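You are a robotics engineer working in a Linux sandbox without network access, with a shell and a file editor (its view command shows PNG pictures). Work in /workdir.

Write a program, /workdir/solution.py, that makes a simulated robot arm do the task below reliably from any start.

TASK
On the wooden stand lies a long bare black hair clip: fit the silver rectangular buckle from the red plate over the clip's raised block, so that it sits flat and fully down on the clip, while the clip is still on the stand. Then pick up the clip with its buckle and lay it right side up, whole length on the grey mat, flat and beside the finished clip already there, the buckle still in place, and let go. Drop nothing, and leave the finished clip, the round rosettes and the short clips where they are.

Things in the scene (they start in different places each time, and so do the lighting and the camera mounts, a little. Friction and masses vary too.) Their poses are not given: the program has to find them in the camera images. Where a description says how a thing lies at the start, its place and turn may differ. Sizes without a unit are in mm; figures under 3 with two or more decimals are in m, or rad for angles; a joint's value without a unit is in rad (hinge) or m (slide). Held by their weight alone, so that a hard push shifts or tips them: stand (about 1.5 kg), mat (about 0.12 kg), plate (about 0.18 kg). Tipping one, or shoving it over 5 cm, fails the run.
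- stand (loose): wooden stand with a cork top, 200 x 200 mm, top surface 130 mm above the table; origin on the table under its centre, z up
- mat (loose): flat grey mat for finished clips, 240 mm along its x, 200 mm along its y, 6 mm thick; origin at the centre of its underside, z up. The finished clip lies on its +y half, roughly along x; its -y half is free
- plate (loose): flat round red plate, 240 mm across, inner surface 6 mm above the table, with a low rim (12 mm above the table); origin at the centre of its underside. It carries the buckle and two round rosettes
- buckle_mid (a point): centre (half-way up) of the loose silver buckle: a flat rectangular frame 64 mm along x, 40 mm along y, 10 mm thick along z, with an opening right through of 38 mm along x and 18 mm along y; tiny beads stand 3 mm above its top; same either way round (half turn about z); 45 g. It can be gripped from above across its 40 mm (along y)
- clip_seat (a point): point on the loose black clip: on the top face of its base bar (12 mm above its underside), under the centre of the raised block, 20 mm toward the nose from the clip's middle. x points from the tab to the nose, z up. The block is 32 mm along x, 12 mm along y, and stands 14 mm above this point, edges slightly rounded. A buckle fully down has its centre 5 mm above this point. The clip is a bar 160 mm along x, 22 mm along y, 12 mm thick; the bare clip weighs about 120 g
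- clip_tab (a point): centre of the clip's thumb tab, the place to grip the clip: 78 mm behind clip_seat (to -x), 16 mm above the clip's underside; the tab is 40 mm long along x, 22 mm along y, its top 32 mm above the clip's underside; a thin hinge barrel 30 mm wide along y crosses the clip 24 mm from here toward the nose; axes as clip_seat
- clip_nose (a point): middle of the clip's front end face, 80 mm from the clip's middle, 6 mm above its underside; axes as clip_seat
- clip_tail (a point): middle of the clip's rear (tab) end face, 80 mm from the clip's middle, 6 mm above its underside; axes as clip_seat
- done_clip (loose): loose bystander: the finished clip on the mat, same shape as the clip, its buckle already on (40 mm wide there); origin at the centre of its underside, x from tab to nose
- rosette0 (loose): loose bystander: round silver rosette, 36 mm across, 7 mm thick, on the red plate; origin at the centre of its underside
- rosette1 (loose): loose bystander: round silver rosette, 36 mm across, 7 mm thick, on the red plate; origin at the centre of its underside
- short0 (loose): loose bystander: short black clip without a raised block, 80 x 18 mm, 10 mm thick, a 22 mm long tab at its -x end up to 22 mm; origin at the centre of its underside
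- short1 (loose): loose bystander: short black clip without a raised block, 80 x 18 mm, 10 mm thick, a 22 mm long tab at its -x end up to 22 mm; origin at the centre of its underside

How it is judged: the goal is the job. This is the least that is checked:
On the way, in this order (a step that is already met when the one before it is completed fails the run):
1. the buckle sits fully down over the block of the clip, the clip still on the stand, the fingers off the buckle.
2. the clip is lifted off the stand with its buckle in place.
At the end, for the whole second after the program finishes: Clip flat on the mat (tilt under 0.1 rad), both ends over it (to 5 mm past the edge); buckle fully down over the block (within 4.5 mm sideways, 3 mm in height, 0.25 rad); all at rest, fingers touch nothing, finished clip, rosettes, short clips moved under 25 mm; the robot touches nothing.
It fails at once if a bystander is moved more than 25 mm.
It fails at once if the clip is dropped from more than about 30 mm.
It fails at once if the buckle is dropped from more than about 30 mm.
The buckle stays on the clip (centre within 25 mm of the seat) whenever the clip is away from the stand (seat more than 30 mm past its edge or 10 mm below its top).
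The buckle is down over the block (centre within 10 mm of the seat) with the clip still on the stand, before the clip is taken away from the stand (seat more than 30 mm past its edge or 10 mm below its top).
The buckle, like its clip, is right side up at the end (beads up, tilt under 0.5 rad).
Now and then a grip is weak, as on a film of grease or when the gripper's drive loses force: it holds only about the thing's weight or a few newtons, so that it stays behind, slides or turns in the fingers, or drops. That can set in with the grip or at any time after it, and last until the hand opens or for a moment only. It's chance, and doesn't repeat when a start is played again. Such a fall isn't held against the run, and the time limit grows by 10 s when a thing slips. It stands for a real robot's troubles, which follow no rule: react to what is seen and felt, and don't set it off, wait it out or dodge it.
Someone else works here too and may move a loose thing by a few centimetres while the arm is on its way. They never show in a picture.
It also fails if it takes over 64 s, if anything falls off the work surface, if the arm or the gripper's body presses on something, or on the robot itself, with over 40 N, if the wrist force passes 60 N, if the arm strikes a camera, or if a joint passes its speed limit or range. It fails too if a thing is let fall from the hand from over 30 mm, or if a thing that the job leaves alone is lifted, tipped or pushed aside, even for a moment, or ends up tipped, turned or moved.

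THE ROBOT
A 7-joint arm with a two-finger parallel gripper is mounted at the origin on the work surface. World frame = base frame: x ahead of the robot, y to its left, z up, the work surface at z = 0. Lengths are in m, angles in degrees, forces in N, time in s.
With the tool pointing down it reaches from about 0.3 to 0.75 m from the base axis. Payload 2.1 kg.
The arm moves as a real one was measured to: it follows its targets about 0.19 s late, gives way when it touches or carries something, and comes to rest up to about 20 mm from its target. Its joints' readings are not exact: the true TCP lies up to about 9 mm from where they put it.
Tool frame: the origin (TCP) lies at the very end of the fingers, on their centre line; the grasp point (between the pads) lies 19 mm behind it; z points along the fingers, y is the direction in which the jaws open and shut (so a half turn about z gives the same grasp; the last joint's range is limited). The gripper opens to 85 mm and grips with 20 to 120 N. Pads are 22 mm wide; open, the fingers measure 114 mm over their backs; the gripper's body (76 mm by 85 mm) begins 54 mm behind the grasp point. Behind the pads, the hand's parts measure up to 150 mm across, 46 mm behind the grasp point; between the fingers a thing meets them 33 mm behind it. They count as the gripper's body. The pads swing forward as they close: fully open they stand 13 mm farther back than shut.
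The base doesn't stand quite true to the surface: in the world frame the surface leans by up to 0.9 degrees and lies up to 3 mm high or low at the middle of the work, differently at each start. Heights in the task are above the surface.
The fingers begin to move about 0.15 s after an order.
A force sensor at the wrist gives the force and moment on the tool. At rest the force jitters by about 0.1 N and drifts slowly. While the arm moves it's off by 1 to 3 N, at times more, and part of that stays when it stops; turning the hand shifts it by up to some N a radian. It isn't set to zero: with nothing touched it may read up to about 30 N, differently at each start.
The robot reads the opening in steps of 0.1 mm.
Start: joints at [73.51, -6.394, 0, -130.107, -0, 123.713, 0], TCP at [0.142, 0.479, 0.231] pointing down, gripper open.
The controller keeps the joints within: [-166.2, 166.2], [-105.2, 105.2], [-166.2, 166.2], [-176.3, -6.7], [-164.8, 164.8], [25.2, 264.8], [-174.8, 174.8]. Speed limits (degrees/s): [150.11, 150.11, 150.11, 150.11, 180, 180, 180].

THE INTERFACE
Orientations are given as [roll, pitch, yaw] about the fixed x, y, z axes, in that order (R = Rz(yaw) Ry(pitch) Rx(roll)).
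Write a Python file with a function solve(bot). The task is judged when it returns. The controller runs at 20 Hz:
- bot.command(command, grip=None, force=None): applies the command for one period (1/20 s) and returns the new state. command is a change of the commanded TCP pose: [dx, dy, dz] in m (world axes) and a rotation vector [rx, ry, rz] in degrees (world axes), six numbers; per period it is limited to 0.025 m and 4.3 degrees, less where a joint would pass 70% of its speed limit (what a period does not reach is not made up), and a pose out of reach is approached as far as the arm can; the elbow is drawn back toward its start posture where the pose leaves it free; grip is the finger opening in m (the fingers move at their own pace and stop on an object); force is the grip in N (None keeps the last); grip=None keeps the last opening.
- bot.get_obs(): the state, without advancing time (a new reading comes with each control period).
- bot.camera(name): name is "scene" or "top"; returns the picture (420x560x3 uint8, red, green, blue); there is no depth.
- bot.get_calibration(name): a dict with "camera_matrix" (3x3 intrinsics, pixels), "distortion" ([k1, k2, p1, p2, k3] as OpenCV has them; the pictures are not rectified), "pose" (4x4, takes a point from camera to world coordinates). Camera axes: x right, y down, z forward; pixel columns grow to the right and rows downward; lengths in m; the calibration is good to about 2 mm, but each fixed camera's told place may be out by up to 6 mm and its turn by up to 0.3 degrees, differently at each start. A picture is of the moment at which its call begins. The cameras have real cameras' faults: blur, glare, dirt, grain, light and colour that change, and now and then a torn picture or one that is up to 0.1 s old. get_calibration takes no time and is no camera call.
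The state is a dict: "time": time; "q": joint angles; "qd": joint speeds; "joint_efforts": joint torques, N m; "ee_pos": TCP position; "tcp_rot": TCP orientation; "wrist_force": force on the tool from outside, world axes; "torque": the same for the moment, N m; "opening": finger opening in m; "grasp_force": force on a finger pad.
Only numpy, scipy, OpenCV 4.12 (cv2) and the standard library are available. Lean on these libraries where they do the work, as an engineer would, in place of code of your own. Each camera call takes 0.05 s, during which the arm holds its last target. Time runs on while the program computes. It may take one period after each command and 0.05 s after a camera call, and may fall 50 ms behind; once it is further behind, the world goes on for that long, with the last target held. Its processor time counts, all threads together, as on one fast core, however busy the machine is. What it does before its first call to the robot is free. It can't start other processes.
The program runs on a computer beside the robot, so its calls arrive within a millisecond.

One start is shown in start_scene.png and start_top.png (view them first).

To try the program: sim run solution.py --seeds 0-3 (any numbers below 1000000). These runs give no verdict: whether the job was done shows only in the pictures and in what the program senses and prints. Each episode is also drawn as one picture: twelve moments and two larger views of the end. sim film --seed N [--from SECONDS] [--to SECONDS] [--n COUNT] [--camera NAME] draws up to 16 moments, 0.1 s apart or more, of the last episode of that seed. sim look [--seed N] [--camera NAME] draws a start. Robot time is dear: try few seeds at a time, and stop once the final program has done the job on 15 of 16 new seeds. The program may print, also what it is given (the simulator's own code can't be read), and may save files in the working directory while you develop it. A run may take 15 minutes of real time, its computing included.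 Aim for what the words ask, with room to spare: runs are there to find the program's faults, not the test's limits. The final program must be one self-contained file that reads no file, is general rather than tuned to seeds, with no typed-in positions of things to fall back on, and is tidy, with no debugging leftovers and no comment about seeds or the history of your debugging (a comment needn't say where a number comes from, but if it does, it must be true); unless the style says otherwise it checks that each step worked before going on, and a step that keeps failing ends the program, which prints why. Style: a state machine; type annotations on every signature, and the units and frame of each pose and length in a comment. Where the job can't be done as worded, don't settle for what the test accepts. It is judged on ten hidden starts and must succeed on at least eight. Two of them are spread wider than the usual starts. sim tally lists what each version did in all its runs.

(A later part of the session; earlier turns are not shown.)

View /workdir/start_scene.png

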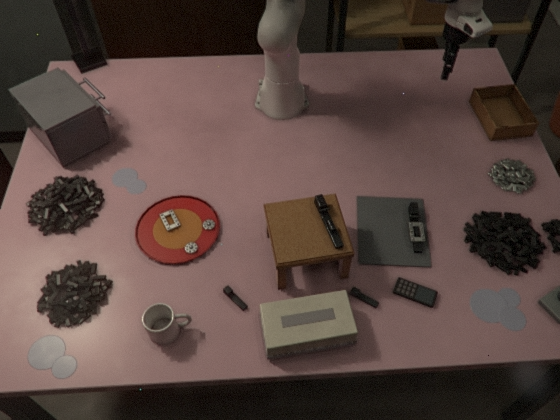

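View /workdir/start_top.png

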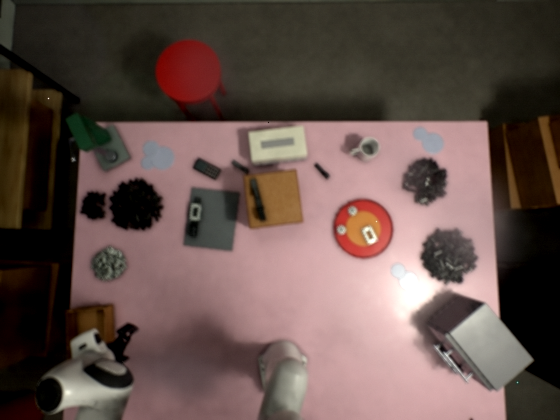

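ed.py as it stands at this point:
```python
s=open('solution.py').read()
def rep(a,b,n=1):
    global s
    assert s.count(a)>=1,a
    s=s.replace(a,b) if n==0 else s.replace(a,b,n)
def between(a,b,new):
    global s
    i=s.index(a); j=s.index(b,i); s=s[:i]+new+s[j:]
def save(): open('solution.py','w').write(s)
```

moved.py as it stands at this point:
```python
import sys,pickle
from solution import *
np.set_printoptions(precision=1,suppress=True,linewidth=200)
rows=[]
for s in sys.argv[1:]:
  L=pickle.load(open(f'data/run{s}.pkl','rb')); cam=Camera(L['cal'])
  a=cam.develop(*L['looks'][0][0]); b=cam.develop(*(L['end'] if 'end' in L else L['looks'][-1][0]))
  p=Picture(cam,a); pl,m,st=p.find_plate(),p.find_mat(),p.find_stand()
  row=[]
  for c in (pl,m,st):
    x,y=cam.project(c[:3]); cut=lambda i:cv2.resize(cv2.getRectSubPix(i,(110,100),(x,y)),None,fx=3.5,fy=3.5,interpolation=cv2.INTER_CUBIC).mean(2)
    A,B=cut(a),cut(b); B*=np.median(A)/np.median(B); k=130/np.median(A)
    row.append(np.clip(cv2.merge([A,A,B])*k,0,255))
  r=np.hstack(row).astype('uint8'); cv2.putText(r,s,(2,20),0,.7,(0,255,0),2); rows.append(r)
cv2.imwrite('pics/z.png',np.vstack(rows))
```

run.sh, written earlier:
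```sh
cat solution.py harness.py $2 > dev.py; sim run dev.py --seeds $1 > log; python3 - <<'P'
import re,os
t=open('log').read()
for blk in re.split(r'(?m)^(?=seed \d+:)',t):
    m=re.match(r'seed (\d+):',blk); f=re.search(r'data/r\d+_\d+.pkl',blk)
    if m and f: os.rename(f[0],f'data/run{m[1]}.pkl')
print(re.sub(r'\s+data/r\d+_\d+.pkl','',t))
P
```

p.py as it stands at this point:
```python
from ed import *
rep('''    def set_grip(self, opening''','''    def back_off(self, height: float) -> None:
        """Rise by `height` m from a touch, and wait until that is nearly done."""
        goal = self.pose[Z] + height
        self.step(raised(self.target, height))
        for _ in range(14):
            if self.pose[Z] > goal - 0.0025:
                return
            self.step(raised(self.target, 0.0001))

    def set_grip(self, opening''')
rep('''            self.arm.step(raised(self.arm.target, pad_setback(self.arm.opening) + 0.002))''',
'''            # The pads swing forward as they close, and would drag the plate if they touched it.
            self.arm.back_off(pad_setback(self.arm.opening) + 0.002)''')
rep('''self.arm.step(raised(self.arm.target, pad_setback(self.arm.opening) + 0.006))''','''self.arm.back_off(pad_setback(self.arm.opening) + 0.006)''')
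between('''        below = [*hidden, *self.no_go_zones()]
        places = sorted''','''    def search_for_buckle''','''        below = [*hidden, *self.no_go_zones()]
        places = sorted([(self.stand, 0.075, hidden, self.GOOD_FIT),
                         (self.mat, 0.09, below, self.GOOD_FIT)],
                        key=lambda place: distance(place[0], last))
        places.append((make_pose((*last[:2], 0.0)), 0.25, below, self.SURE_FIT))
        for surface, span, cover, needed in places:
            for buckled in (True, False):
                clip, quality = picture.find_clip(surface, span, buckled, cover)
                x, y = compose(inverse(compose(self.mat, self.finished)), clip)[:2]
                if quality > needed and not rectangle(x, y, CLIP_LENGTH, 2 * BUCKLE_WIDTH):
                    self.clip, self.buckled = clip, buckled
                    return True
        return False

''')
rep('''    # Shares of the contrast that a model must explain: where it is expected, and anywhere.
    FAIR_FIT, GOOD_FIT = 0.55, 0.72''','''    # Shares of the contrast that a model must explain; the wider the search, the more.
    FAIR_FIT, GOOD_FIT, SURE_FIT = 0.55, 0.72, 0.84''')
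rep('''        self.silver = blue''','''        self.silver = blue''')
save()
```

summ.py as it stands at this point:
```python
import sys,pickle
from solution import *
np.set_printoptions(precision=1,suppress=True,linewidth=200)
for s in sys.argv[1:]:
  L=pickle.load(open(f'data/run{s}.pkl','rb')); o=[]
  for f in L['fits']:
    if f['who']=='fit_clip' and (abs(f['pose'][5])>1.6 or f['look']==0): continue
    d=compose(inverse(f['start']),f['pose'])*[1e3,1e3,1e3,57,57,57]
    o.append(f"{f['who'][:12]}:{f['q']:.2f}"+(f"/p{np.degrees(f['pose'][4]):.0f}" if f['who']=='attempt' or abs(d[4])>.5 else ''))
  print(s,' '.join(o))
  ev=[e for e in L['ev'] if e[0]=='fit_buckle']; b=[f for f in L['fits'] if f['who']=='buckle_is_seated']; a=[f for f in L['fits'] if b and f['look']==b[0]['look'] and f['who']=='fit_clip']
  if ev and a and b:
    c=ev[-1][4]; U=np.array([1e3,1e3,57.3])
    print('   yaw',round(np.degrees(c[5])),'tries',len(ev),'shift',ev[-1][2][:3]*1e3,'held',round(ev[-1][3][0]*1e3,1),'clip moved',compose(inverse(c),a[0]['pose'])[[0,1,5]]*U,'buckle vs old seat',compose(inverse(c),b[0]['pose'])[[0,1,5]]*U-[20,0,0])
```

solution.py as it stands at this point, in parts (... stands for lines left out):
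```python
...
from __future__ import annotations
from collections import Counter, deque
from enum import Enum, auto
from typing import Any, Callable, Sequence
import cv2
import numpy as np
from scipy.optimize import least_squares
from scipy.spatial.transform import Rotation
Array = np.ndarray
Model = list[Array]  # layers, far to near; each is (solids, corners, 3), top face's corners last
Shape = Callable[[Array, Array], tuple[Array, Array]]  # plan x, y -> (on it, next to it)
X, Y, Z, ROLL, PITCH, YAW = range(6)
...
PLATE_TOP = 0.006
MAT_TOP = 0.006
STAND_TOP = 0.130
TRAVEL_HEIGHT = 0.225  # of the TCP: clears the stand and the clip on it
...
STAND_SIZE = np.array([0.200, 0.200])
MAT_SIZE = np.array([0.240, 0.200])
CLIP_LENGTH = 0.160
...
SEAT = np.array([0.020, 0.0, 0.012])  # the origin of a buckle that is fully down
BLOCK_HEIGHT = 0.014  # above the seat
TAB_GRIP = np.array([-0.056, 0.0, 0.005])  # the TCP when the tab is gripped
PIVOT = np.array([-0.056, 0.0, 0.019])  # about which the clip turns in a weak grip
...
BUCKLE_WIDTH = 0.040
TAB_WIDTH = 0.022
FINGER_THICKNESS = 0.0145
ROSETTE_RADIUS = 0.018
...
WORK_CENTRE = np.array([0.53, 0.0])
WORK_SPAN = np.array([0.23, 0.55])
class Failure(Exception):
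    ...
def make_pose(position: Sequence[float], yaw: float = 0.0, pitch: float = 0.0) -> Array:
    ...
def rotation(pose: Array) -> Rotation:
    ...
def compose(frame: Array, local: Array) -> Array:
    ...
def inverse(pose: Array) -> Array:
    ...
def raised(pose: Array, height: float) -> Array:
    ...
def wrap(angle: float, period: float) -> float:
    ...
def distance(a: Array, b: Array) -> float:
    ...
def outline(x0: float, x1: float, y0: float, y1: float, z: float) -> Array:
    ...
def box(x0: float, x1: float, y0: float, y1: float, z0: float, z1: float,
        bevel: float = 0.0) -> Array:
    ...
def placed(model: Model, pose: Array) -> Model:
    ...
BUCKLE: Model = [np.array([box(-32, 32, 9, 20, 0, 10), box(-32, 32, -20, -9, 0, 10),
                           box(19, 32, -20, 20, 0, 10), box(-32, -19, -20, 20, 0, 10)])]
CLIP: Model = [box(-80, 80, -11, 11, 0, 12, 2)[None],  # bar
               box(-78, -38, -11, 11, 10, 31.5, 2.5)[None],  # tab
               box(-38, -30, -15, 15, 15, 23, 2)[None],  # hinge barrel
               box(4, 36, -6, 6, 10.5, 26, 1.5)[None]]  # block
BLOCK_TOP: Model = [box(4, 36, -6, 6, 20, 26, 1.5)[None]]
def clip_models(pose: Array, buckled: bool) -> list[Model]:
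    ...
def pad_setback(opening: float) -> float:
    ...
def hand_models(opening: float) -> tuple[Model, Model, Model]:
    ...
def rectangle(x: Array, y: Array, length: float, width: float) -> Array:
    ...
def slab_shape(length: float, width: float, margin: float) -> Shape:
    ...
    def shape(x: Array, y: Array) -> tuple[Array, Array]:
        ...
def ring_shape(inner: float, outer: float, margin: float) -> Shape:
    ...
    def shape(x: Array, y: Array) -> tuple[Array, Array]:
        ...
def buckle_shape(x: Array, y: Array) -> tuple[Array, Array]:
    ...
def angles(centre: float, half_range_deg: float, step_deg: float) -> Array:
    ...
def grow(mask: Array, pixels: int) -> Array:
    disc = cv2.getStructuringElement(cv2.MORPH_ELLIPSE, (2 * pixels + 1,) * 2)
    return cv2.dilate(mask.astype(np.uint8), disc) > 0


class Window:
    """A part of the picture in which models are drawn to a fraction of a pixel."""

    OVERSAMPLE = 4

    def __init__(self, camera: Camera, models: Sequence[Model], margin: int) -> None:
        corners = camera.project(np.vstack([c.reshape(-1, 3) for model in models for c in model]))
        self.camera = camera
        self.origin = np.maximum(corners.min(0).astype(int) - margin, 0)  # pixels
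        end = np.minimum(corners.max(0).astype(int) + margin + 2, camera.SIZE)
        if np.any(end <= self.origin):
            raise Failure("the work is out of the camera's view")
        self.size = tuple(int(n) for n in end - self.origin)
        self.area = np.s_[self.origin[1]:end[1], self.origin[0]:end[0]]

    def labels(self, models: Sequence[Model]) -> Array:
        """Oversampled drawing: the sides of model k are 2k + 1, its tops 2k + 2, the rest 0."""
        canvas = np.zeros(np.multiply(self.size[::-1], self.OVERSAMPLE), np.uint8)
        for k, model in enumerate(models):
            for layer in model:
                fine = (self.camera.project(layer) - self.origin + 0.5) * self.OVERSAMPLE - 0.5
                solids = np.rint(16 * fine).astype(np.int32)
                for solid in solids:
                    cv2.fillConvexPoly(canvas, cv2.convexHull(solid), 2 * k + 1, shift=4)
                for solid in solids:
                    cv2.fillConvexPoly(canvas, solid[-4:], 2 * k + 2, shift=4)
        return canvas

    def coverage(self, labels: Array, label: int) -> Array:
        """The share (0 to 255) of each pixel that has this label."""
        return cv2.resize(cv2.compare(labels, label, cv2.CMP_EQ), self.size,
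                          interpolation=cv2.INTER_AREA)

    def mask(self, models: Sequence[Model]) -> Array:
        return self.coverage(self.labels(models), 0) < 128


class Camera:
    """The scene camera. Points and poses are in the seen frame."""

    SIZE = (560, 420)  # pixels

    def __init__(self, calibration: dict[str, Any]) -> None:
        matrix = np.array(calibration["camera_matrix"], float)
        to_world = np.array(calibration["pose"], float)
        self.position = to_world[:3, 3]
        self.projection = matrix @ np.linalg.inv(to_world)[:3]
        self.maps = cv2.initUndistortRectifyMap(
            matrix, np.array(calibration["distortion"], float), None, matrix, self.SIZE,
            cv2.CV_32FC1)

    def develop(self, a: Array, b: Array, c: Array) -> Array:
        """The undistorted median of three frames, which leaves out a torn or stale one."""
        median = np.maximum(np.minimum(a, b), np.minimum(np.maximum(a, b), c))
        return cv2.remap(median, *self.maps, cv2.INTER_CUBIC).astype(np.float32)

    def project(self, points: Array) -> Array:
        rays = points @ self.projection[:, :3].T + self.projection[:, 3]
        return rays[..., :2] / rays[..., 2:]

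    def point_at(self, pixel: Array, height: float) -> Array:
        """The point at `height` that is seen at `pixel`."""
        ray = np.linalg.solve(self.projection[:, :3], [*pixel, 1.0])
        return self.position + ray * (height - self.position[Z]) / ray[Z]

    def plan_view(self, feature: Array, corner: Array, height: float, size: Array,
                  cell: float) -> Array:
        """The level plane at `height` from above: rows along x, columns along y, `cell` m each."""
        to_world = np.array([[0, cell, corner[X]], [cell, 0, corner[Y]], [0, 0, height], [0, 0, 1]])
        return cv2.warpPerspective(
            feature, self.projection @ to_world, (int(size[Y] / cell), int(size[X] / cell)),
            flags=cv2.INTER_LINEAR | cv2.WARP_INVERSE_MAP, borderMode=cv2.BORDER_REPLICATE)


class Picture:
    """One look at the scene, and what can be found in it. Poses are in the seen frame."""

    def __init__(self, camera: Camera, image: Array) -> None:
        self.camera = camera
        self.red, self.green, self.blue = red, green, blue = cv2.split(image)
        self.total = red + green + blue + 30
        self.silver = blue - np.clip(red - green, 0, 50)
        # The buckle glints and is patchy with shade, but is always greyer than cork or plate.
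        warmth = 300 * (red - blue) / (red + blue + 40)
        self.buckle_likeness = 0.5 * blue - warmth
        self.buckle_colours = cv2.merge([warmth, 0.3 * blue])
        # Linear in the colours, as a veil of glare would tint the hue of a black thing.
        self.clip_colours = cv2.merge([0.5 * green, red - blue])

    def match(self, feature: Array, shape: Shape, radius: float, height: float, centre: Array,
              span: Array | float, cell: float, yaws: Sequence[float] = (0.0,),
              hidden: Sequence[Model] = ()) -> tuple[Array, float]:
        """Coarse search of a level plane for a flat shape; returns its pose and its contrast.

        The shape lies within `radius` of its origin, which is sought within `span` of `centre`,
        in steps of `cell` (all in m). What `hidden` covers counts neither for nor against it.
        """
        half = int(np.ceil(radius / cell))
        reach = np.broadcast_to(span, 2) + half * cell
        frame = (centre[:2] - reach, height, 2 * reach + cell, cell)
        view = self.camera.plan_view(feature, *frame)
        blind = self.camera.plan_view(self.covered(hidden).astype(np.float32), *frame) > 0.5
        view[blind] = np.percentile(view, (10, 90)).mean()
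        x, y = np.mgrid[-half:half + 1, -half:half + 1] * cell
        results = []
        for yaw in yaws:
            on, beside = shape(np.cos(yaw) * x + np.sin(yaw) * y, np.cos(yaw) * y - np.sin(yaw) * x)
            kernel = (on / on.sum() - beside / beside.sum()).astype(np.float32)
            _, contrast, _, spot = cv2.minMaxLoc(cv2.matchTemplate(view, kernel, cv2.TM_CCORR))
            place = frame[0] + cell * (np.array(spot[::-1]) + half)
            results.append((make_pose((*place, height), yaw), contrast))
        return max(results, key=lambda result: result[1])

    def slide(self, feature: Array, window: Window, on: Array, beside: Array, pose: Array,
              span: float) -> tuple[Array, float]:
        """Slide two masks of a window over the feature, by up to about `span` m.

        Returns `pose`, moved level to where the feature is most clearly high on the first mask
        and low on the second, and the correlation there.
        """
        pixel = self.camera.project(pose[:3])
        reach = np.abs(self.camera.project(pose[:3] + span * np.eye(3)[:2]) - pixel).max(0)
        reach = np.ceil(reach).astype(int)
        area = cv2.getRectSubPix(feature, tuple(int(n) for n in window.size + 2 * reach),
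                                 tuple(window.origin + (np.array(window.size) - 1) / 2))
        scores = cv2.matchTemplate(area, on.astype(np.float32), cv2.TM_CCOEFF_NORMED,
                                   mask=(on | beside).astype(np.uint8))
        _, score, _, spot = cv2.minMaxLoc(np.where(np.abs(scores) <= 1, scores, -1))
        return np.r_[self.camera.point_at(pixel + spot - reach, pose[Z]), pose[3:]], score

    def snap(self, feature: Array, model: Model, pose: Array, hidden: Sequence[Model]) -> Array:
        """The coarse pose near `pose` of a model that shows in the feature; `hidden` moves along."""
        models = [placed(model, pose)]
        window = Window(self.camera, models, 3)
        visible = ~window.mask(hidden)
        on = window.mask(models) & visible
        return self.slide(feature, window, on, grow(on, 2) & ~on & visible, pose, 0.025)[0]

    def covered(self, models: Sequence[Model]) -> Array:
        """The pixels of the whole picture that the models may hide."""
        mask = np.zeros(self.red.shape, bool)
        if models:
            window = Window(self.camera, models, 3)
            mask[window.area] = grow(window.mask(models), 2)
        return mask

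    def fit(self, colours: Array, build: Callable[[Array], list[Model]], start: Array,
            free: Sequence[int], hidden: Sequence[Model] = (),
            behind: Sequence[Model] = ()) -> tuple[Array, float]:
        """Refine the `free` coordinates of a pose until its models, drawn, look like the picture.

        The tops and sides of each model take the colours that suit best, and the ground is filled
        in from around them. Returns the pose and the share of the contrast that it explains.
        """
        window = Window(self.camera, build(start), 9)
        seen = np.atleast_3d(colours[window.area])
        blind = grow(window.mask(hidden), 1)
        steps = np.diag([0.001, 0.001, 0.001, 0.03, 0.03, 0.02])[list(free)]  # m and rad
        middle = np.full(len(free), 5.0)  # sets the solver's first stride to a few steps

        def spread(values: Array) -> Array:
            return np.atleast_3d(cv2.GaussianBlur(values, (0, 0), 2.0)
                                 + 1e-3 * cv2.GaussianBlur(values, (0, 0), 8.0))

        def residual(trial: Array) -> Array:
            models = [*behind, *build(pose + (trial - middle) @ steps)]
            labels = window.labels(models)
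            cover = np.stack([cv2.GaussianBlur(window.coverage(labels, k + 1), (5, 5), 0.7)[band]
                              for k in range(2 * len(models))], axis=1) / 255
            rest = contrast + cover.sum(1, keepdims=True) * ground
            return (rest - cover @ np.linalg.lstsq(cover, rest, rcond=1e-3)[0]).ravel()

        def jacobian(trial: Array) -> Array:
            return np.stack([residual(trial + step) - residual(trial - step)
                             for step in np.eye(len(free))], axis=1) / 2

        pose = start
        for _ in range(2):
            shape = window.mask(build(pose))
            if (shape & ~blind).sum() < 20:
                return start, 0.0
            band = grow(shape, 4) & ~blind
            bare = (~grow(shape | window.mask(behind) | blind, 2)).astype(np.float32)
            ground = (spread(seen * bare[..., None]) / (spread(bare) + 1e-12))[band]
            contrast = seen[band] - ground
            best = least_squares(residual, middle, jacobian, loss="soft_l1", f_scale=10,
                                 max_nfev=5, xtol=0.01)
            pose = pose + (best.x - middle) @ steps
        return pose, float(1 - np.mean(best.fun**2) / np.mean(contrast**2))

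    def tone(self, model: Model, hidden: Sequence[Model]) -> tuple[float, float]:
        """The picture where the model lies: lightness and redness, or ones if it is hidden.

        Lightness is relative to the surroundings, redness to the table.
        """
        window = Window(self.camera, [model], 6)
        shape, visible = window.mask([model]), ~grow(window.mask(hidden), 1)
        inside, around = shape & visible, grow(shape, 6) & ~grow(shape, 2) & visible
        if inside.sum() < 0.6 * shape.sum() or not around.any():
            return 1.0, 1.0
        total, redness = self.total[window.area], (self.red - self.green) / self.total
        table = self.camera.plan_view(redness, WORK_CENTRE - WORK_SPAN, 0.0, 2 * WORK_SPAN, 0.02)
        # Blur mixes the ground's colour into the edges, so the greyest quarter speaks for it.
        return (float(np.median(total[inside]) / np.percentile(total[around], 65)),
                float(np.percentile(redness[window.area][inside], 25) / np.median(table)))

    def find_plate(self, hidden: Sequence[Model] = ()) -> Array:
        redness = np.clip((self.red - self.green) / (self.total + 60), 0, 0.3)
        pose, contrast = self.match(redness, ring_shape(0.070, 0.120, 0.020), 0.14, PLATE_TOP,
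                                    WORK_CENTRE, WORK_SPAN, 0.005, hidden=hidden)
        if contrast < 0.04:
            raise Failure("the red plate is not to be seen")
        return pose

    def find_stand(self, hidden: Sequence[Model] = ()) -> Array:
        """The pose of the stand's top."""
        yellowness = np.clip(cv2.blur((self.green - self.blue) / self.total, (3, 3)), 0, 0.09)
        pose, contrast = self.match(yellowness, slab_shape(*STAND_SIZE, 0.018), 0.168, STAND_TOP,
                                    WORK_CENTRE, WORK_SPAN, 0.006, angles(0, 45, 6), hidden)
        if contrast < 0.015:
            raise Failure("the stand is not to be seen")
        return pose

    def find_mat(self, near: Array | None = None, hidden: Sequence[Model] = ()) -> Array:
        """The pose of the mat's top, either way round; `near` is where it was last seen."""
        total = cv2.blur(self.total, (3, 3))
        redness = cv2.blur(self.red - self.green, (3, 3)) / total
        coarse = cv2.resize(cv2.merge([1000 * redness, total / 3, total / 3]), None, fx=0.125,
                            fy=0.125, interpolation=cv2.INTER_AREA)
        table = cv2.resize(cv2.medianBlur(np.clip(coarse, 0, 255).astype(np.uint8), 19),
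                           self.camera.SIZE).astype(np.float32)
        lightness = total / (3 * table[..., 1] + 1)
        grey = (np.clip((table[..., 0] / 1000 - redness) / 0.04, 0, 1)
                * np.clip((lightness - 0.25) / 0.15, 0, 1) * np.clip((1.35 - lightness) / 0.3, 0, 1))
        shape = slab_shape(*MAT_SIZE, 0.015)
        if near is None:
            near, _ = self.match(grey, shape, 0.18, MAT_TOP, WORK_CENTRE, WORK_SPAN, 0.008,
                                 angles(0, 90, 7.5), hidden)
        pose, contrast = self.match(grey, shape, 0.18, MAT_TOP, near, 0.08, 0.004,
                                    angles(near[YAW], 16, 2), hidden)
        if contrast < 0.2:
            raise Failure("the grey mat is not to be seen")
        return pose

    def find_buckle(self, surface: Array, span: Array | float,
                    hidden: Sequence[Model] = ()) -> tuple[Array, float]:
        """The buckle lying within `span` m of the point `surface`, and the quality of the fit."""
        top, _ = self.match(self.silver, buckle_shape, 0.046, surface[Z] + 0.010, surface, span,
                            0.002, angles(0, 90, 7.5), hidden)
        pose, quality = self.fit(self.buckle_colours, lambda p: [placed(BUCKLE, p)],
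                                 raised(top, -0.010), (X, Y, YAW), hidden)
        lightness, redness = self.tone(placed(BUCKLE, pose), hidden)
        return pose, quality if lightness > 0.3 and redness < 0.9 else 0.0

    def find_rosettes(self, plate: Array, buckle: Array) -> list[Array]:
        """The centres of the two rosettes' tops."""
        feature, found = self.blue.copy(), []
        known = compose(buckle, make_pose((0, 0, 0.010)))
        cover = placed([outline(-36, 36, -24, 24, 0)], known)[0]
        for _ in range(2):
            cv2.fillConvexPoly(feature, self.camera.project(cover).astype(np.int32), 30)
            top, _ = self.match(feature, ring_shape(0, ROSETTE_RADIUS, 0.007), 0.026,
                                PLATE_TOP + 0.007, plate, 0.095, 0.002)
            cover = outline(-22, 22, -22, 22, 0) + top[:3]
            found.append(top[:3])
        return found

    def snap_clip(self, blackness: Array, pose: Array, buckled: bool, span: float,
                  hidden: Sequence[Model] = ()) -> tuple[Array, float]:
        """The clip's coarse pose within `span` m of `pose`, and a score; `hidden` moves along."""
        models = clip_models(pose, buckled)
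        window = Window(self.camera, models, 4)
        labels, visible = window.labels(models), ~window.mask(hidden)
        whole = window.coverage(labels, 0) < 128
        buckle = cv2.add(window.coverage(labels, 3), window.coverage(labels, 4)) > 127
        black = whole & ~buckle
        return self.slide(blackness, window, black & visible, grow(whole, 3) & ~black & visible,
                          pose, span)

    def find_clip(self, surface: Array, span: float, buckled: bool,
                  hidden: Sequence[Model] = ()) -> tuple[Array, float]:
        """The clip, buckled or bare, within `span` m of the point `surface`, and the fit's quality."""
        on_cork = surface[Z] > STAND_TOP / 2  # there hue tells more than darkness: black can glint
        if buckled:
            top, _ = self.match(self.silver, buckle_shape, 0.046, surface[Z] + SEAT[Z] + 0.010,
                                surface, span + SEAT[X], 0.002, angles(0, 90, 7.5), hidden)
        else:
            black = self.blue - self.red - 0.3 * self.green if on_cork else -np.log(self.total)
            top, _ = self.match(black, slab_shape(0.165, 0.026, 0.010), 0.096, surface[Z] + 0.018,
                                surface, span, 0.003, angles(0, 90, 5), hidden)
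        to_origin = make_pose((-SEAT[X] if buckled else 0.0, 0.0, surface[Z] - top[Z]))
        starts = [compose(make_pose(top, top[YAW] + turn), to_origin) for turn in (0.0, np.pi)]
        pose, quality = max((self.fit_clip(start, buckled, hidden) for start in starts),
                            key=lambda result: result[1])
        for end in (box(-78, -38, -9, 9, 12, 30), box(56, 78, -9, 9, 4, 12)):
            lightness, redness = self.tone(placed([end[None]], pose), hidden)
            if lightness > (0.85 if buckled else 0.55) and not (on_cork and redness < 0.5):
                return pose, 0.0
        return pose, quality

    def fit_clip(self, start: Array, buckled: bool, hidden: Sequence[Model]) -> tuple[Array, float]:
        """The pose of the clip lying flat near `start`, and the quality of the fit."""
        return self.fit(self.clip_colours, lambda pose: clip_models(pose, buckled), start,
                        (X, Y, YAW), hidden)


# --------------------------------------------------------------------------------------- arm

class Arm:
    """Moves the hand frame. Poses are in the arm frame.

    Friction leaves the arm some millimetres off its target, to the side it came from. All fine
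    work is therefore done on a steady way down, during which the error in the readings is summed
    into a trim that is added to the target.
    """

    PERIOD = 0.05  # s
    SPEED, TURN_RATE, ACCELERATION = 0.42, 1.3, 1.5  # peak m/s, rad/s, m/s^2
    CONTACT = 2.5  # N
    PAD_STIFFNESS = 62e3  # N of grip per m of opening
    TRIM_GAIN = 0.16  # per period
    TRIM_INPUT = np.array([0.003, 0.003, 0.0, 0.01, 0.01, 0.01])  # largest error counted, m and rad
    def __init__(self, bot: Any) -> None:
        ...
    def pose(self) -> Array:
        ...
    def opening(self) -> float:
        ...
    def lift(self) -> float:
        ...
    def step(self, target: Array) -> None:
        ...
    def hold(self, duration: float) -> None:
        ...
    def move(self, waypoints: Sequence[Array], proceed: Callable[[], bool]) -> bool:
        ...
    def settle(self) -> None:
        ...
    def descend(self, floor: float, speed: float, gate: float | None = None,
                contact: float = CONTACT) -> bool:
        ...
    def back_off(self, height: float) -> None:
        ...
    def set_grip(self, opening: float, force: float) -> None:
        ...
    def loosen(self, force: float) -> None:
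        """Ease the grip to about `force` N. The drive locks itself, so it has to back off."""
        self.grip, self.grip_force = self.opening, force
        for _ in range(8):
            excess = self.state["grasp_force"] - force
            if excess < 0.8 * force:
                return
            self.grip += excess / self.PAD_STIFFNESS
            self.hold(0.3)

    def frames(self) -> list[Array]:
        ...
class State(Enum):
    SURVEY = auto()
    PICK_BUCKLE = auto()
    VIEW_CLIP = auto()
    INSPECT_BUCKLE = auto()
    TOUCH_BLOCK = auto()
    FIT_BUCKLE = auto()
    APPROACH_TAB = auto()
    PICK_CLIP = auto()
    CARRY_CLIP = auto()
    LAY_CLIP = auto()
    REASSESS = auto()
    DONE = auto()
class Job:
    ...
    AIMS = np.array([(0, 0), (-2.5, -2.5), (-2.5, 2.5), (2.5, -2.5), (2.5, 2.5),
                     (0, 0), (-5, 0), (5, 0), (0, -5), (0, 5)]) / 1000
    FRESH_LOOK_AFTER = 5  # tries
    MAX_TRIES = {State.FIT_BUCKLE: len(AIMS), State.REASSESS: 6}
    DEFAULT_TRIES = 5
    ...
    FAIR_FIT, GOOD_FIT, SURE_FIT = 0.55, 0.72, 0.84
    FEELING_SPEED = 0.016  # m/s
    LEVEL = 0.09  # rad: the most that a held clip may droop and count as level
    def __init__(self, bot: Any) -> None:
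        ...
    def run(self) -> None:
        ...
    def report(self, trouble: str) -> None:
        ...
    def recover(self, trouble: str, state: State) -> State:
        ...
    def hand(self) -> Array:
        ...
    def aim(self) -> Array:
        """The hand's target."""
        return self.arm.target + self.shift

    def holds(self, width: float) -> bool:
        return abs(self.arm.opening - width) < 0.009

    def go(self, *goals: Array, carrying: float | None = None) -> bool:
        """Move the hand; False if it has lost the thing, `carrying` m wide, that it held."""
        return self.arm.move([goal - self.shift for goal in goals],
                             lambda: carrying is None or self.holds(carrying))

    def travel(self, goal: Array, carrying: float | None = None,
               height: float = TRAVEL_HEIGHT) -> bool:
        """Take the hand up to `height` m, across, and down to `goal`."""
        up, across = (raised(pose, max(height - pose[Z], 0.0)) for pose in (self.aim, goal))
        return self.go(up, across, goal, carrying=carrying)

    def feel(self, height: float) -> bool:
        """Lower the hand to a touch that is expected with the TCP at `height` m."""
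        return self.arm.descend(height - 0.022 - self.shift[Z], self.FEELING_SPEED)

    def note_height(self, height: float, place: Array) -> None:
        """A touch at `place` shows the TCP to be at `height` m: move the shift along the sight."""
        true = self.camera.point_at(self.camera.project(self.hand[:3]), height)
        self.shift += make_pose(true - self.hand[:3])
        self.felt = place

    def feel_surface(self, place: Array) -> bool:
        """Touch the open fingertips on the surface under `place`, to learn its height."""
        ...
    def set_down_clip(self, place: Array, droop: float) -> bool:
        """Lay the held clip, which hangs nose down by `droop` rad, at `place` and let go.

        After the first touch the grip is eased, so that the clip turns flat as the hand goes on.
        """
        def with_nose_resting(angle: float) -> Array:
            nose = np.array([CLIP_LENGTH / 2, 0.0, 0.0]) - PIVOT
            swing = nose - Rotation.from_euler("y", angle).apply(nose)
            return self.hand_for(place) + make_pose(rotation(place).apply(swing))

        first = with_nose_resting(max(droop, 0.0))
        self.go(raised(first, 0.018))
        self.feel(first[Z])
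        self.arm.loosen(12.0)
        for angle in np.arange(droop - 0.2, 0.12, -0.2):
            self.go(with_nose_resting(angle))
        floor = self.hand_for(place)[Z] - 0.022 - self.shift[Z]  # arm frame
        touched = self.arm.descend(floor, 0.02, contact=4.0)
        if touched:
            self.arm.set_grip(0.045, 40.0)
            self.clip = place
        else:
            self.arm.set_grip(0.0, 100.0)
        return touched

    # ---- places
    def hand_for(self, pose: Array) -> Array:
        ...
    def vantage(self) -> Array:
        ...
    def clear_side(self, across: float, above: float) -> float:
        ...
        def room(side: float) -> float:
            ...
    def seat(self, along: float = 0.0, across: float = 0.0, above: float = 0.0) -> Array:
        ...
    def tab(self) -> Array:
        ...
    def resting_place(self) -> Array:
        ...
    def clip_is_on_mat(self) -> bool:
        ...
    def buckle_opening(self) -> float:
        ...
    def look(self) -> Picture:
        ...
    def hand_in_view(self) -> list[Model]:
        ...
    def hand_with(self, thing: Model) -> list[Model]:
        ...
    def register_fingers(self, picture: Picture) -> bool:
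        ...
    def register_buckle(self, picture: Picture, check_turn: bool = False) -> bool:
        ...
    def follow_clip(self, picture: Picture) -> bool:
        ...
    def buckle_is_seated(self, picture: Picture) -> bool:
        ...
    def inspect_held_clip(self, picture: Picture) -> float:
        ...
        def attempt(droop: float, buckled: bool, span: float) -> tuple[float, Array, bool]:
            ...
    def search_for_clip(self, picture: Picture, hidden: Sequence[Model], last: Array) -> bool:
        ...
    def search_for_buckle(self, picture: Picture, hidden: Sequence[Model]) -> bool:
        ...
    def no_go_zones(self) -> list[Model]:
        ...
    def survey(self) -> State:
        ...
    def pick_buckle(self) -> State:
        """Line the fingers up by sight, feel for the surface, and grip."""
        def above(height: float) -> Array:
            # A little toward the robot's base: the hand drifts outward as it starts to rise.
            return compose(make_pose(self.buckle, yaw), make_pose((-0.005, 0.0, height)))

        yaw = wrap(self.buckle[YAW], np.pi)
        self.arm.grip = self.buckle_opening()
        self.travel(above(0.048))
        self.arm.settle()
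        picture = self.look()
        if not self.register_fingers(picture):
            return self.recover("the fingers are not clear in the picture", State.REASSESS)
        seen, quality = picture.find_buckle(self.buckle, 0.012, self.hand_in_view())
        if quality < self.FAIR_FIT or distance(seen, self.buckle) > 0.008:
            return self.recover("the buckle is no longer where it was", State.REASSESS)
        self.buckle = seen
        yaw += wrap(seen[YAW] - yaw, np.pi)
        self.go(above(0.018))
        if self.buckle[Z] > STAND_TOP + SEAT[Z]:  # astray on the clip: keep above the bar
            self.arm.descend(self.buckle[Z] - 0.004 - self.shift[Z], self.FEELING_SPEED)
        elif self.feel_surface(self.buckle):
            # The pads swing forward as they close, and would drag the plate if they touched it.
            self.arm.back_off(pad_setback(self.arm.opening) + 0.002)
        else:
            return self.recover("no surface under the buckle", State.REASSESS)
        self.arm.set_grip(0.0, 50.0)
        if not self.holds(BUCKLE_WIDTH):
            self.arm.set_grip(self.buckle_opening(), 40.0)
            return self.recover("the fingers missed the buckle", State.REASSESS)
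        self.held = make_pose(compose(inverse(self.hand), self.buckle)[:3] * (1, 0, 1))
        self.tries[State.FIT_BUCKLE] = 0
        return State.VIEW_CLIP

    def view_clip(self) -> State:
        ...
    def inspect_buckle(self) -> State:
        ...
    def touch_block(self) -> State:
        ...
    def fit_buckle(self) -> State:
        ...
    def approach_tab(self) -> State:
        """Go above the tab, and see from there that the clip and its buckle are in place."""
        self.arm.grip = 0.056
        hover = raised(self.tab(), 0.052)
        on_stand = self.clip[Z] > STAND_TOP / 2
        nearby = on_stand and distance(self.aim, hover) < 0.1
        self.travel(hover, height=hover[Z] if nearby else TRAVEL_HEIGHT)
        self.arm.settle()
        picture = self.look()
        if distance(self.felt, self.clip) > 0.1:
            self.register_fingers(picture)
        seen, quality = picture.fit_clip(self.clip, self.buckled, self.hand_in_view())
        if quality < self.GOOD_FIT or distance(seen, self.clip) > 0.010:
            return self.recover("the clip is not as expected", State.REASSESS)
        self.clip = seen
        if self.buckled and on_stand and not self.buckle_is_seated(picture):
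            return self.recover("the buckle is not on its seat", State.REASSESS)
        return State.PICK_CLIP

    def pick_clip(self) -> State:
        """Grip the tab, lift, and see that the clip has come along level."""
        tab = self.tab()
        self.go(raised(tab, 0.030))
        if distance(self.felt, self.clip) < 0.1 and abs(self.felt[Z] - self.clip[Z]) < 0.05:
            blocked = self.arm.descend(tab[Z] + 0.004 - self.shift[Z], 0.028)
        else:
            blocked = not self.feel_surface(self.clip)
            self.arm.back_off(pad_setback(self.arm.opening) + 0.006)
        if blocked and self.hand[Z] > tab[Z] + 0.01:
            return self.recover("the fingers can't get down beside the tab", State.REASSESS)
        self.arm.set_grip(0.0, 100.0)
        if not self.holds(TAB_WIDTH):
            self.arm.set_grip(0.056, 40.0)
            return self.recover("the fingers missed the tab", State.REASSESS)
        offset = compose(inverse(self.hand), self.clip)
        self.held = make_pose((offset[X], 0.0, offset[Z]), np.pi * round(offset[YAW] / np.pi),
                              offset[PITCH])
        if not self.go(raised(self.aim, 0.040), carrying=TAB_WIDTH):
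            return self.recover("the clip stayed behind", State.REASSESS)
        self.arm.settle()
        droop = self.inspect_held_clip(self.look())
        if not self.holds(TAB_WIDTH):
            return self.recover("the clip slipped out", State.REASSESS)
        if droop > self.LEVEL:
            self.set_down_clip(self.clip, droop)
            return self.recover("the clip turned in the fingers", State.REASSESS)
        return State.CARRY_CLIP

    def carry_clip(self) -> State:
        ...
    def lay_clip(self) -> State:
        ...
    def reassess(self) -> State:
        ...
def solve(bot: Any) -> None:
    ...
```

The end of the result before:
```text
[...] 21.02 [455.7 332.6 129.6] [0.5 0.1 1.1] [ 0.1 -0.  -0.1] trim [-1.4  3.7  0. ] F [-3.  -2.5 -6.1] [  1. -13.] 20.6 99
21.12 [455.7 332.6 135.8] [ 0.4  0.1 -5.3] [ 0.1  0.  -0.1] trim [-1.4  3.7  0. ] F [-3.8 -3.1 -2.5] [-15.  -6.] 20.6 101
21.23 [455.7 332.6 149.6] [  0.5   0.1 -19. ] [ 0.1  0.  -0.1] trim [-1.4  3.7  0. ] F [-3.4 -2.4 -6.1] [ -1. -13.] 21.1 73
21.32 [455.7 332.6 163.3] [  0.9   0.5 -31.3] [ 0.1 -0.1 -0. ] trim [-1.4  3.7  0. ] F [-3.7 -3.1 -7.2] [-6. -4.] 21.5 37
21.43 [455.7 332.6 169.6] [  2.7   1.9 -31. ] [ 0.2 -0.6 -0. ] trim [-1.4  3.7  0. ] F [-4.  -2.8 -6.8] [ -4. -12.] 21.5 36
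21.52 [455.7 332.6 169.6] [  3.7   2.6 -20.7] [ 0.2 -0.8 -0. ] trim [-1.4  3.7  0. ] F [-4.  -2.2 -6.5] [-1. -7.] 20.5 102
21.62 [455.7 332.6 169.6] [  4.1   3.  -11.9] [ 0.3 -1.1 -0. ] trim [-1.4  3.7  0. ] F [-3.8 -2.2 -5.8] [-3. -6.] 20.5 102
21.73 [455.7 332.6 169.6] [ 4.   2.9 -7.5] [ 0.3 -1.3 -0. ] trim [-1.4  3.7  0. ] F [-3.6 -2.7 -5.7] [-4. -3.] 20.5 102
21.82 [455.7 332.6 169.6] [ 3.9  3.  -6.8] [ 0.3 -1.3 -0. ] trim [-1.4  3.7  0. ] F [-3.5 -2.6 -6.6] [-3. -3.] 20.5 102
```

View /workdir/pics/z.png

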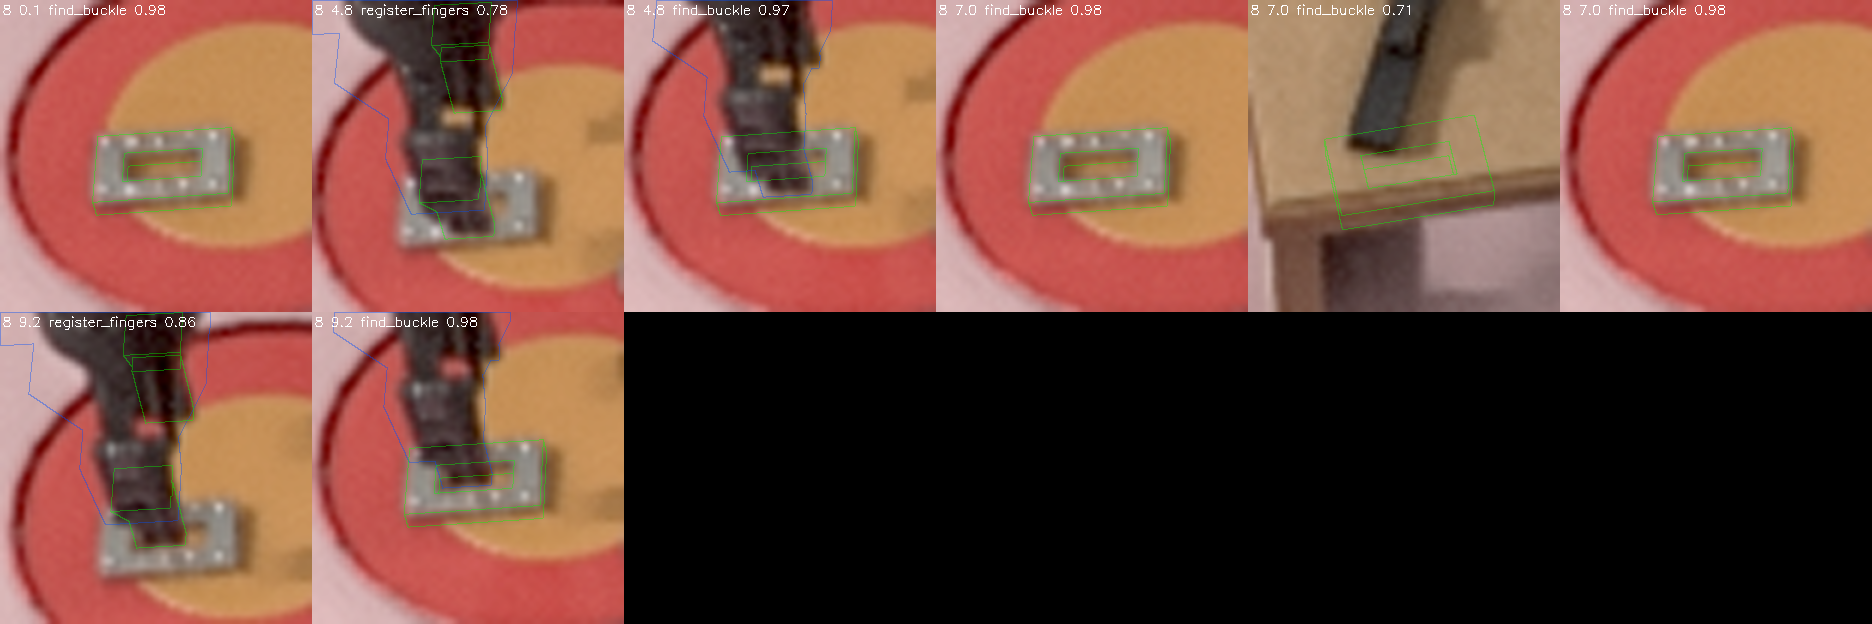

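```bash
cd /workdir && cat > p.py <<'E'
from ed import *
between('''    def back_off(''','''    def set_grip(''','''    def back_off(self, height: float) -> None:
        """Rise by about `height` m from a touch, urging the arm on if friction holds it."""
        goal = self.pose[Z] + height
        self.step(raised(self.target, height))
        self.hold(0.25)
        for _ in range(16):
            if self.pose[Z] > goal - 0.003:  # the arm lags, and will go the rest of the way
                return
            self.step(raised(self.target, 0.0006))

''')
rep("PAD_STIFFNESS = 62e3  # N of grip per m of opening","PAD_STIFFNESS = 80e3  # N of grip per m of opening, on the high side")
rep('''            if excess < 0.8 * force:''','''            if excess < force:''')
rep('''    def tone(self, model: Model, hidden: Sequence[Model]) -> tuple[float, float]:
        """The picture where the model lies: lightness and redness, or ones if it is hidden.

        Lightness is relative to the surroundings, redness to the table.
''','''    def tone(self, model: Model, hidden: Sequence[Model], share: float) -> tuple[float, float]:
        """Lightness and redness where the model lies, or ones if under `share` of it is in view.

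        Lightness is relative to the surroundings, redness to the table.
''')
rep("inside.sum() < 0.6 * shape.sum()","inside.sum() < share * shape.sum()")
rep("self.tone(placed(BUCKLE, pose), hidden)","self.tone(placed(BUCKLE, pose), hidden, 0.2)")
rep("self.tone(placed([end[None]], pose), hidden)","self.tone(placed([end[None]], pose), hidden, 0.6)")
rep('''    def go(self, *goals''','''    def grasp(self, width: float, force: float) -> bool:
        """Close with `force` N; unless something `width` m wide is held firmly, open again."""
        opening = self.arm.grip
        self.arm.set_grip(0.0, force)
        firm = self.holds(width) and self.arm.state["grasp_force"] > force / 3
        if not firm:
            self.arm.set_grip(opening, 40.0)
        return firm

    def go(self, *goals''')
rep('''        self.arm.set_grip(0.0, 50.0)
        if not self.holds(BUCKLE_WIDTH):
            self.arm.set_grip(self.buckle_opening(), 40.0)
            return self.recover("the fingers missed the buckle", State.REASSESS)''','''        if not self.grasp(BUCKLE_WIDTH, 50.0):
            return self.recover("no firm grip on the buckle", State.PICK_BUCKLE)''')
rep('''        self.arm.set_grip(0.0, 100.0)
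        if not self.holds(TAB_WIDTH):
            self.arm.set_grip(0.056, 40.0)
            return self.recover("the fingers missed the tab", State.REASSESS)''','''        if not self.grasp(TAB_WIDTH, 100.0):
            return self.recover("no firm grip on the tab", State.APPROACH_TAB)''')
rep('''        self.travel(above(0.048))''','''        self.travel(above(0.048))''')
# short hops need not climb to travel height
between('''    def travel(''','''    def feel(''','''    def travel(self, goal: Array, carrying: float | None = None,
               height: float = TRAVEL_HEIGHT) -> bool:
        """Take the hand up to `height` m, across, and down to `goal`."""
        up, across = (raised(pose, max(height - pose[Z], 0.0)) for pose in (self.aim, goal))
        return self.go(up, across, goal, carrying=carrying)

    def hover(self, goal: Array) -> None:
        """Bring the empty hand to rest at `goal`, climbing no higher if it is close by."""
        close = distance(self.aim, goal) < 0.1 and abs(self.aim[Z] - goal[Z]) < 0.07
        self.travel(goal, height=goal[Z] if close else TRAVEL_HEIGHT)
        self.arm.settle()

''')
rep('''        self.travel(above(0.048))
        self.arm.settle()
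''','''        self.hover(above(0.048))
''')
rep('''        hover = raised(self.tab(), 0.052)
        on_stand = self.clip[Z] > STAND_TOP / 2
        nearby = on_stand and distance(self.aim, hover) < 0.1
        self.travel(hover, height=hover[Z] if nearby else TRAVEL_HEIGHT)
        self.arm.settle()
''','''        self.hover(raised(self.tab(), 0.052))
''')
rep("if self.buckled and on_stand and not self.buckle_is_seated(picture):","on_stand = self.clip[Z] > STAND_TOP / 2\n        if self.buckled and on_stand and not self.buckle_is_seated(picture):")
save()
E
python3 p.py; python3 - <<'E'
import pickle
for s in range(6,10):
    L=pickle.load(open(f'data/run{s}.pkl','rb'))
    for n in ('view_clip',):
        t=[e[1] for e in L['ev'] if e[0]==n][0]
        print(s,[round(o['grasp_force']) for *_,o in L['steps'] if t-.25<o['time']<=t+.01], 'min force while holding', [ (round(o['time'],1),round(o['grasp_force'])) for *_,o in L['steps'] if .0202<o['opening']<.0217 and o['grasp_force']<90][:8])
E
bash run.sh 10-13; python3 summ.py 10 11 12 13; sim tally | tail -2; python3 moved.py 10 11 12 13
```

View /workdir/pics/z.png

```text
6 [0, 2, 1, 54, 54] min force while holding [(22.4, 74)]
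7 [0, 16, 4, 52, 52] min force while holding [(20.3, 63), (29.0, 20), (29.0, 19), (29.1, 18), (29.1, 18), (29.2, 18), (29.2, 19), (29.3, 19)]
8 [5, 0, 5, 52, 52] min force while holding [(25.4, 72)]
9 [0, 5, 2, 54, 54] min force while holding [(21.0, 77), (21.2, 73), (21.3, 40), (21.3, 37), (21.4, 36), (21.4, 36)]
seed 10: ran (34.68 s, 0.88 s of it while the program computed)
  peaks (forces smoothed over 0.04 s; joint_speed as a share of its limit): {'wrist_N': 13.32, 'joint_speed': 0.57}
  printed:
    Done: the clip lies on the mat with its buckle on.
    survey@0.0 pick_buckle@0.1 view_clip@7.1 touch_block@10.5 fit_buckle@13.7 approach_tab@17.4 pick_clip@18.6 carry_clip@21.6 lay_clip@25.4 reassess@30.7
seed 11: ran (34.67 s, 1.72 s of it while the program computed)
  peaks (forces smoothed over 0.04 s; joint_speed as a share of its limit): {'wrist_N': 6.88, 'joint_speed': 0.37}
  printed:
    Done: the clip lies on the mat with its buckle on.
    survey@0.0 pick_buckle@0.1 view_clip@8.5 touch_block@11.1 fit_buckle@14.8 approach_tab@19.0 pick_clip@20.4 carry_clip@23.4 lay_clip@25.2 reassess@31.0
seed 12: ran (35.48 s, 1.62 s of it while the program computed)
  peaks (forces smoothed over 0.04 s; joint_speed as a share of its limit): {'wrist_N': 9.82, 'joint_speed': 0.45}
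  printed:
    Done: the clip lies on the mat with its buckle on.
    survey@0.0 pick_buckle@0.1 view_clip@8.0 touch_block@10.6 fit_buckle@14.4 approach_tab@19.0 pick_clip@20.4 carry_clip@23.4 lay_clip@26.7 reassess@31.6
seed 13: ran (35.31 s, 1.56 s of it while the program computed)
  peaks (forces smoothed over 0.04 s; joint_speed as a share of its limit): {'wrist_N': 8.88, 'joint_speed': 0.43}
  printed:
    Done: the clip lies on the mat with its buckle on.
    survey@0.0 pick_buckle@0.1 view_clip@7.7 touch_block@10.8 fit_buckle@14.2 approach_tab@18.2 pick_clip@19.6 carry_clip@22.6 lay_clip@26.3 reassess@31.5
seed 10 drawn, picture: /workdir/pics/film_33_10.png
seed 11 drawn, picture: /workdir/pics/film_33_11.png
seed 12 drawn, picture: /workdir/pics/film_33_12.png
seed 13 drawn, picture: /workdir/pics/film_33_13.png
4 run

10 find_buckle:0.98 register_fin:0.79 find_buckle:0.98 fit_clip:0.97 register_buc:0.94 <genexpr>:0.97 <genexpr>:0.97 register_buc:0.95 <genexpr>:0.95 <genexpr>:0.96 fit_clip:0.96 buckle_is_se:0.98 attempt:0.96/p-2 attempt:0.96/p-2 attempt:0.88/p-3 attempt:0.87/p-2 fit_clip:0.89
   yaw -38 tries 1 shift [-7.  12.5 -4.2] held 4.6 clip moved [0.3 0.7 0.4] buckle vs old seat [-0.   1.7 -1.3]
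11 find_buckle:0.96 register_fin:0.74 find_buckle:0.96 fit_clip:0.96 register_buc:0.96 <genexpr>:0.96 <genexpr>:0.97 register_buc:0.95 <genexpr>:0.85 <genexpr>:0.92 fit_clip:0.95 buckle_is_se:0.98 attempt:0.95/p-3 attempt:0.95/p-3 attempt:0.79/p-4 attempt:0.79/p-4 attempt:0.46/p4 attempt:0.79/p-4 attempt:0.46/p4 attempt:0.79/p-5 attempt:0.46/p4 attempt:0.80/p-4 attempt:0.36/p46 attempt:0.35/p57 attempt:0.44/p47 attempt:0.39/p75 attempt:0.25/p79 attempt:0.45/p82 attempt:0.15/p87 attempt:0.62/p94 fit_clip:0.86
   yaw 8 tries 1 shift [-6.4  1.2  2.9] held -5.6 clip moved [ 0.9 -0.1  0. ] buckle vs old seat [0.8 0.3 0.4]
12 find_buckle:0.97 register_fin:0.91 find_buckle:0.97 fit_clip:0.96 register_buc:0.96 <genexpr>:0.97 <genexpr>:0.97 register_buc:0.97 <genexpr>:0.87 <genexpr>:0.94 fit_clip:0.95 buckle_is_se:0.97 attempt:0.93/p-2 attempt:0.93/p-2 attempt:0.66/p-3 attempt:0.75/p-5 attempt:0.47/p-5 attempt:0.75/p-5 attempt:0.46/p-4 attempt:0.75/p-5 attempt:0.46/p-4 attempt:0.74/p-5 attempt:0.50/p56 attempt:0.67/p-3 attempt:0.51/p60 attempt:0.46/p35 attempt:0.53/p70 attempt:0.43/p79 attempt:0.52/p76 attempt:0.49/p89 fit_clip:0.91
   yaw -8 tries 1 shift [ 4.2 -0.2  2.9] held 2.4 clip moved [1.3 0.3 0.4] buckle vs old seat [1.5 1.5 0.2]
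13 find_buckle:0.98 register_fin:0.92 find_buckle:0.97 fit_clip:0.97 register_buc:0.96 <genexpr>:0.98 <genexpr>:0.98 register_buc:0.97 <genexpr>:0.93 <genexpr>:0.97 fit_clip:0.96 buckle_is_se:0.97 attempt:0.94/p-1 attempt:0.94/p-1 attempt:0.78/p-1 attempt:0.78/p-2 attempt:0.50/p-4 attempt:0.78/p-2 attempt:0.50/p-4 attempt:0.78/p-1 attempt:0.19/p17 attempt:0.78/p-1 attempt:0.51/p28 attempt:0.66/p3 attempt:0.48/p36 attempt:0.54/p75 attempt:0.45/p60 attempt:0.57/p78 attempt:0.46/p75 attempt:0.68/p96 fit_clip:0.88
   yaw -3 tries 1 shift [-11.7   5.6  -2.2] held -2.8 clip moved [0.6 0.1 0.2] buckle vs old seat [ 0.6  1.1 -0.2]
version 9, dev.py: 4 runs, on seeds 10-13; peak wrist force 13 N, highest fall 4 mm, largest shift of a thing to be left alone 0 mm
The program as it stands hasn't run.
```

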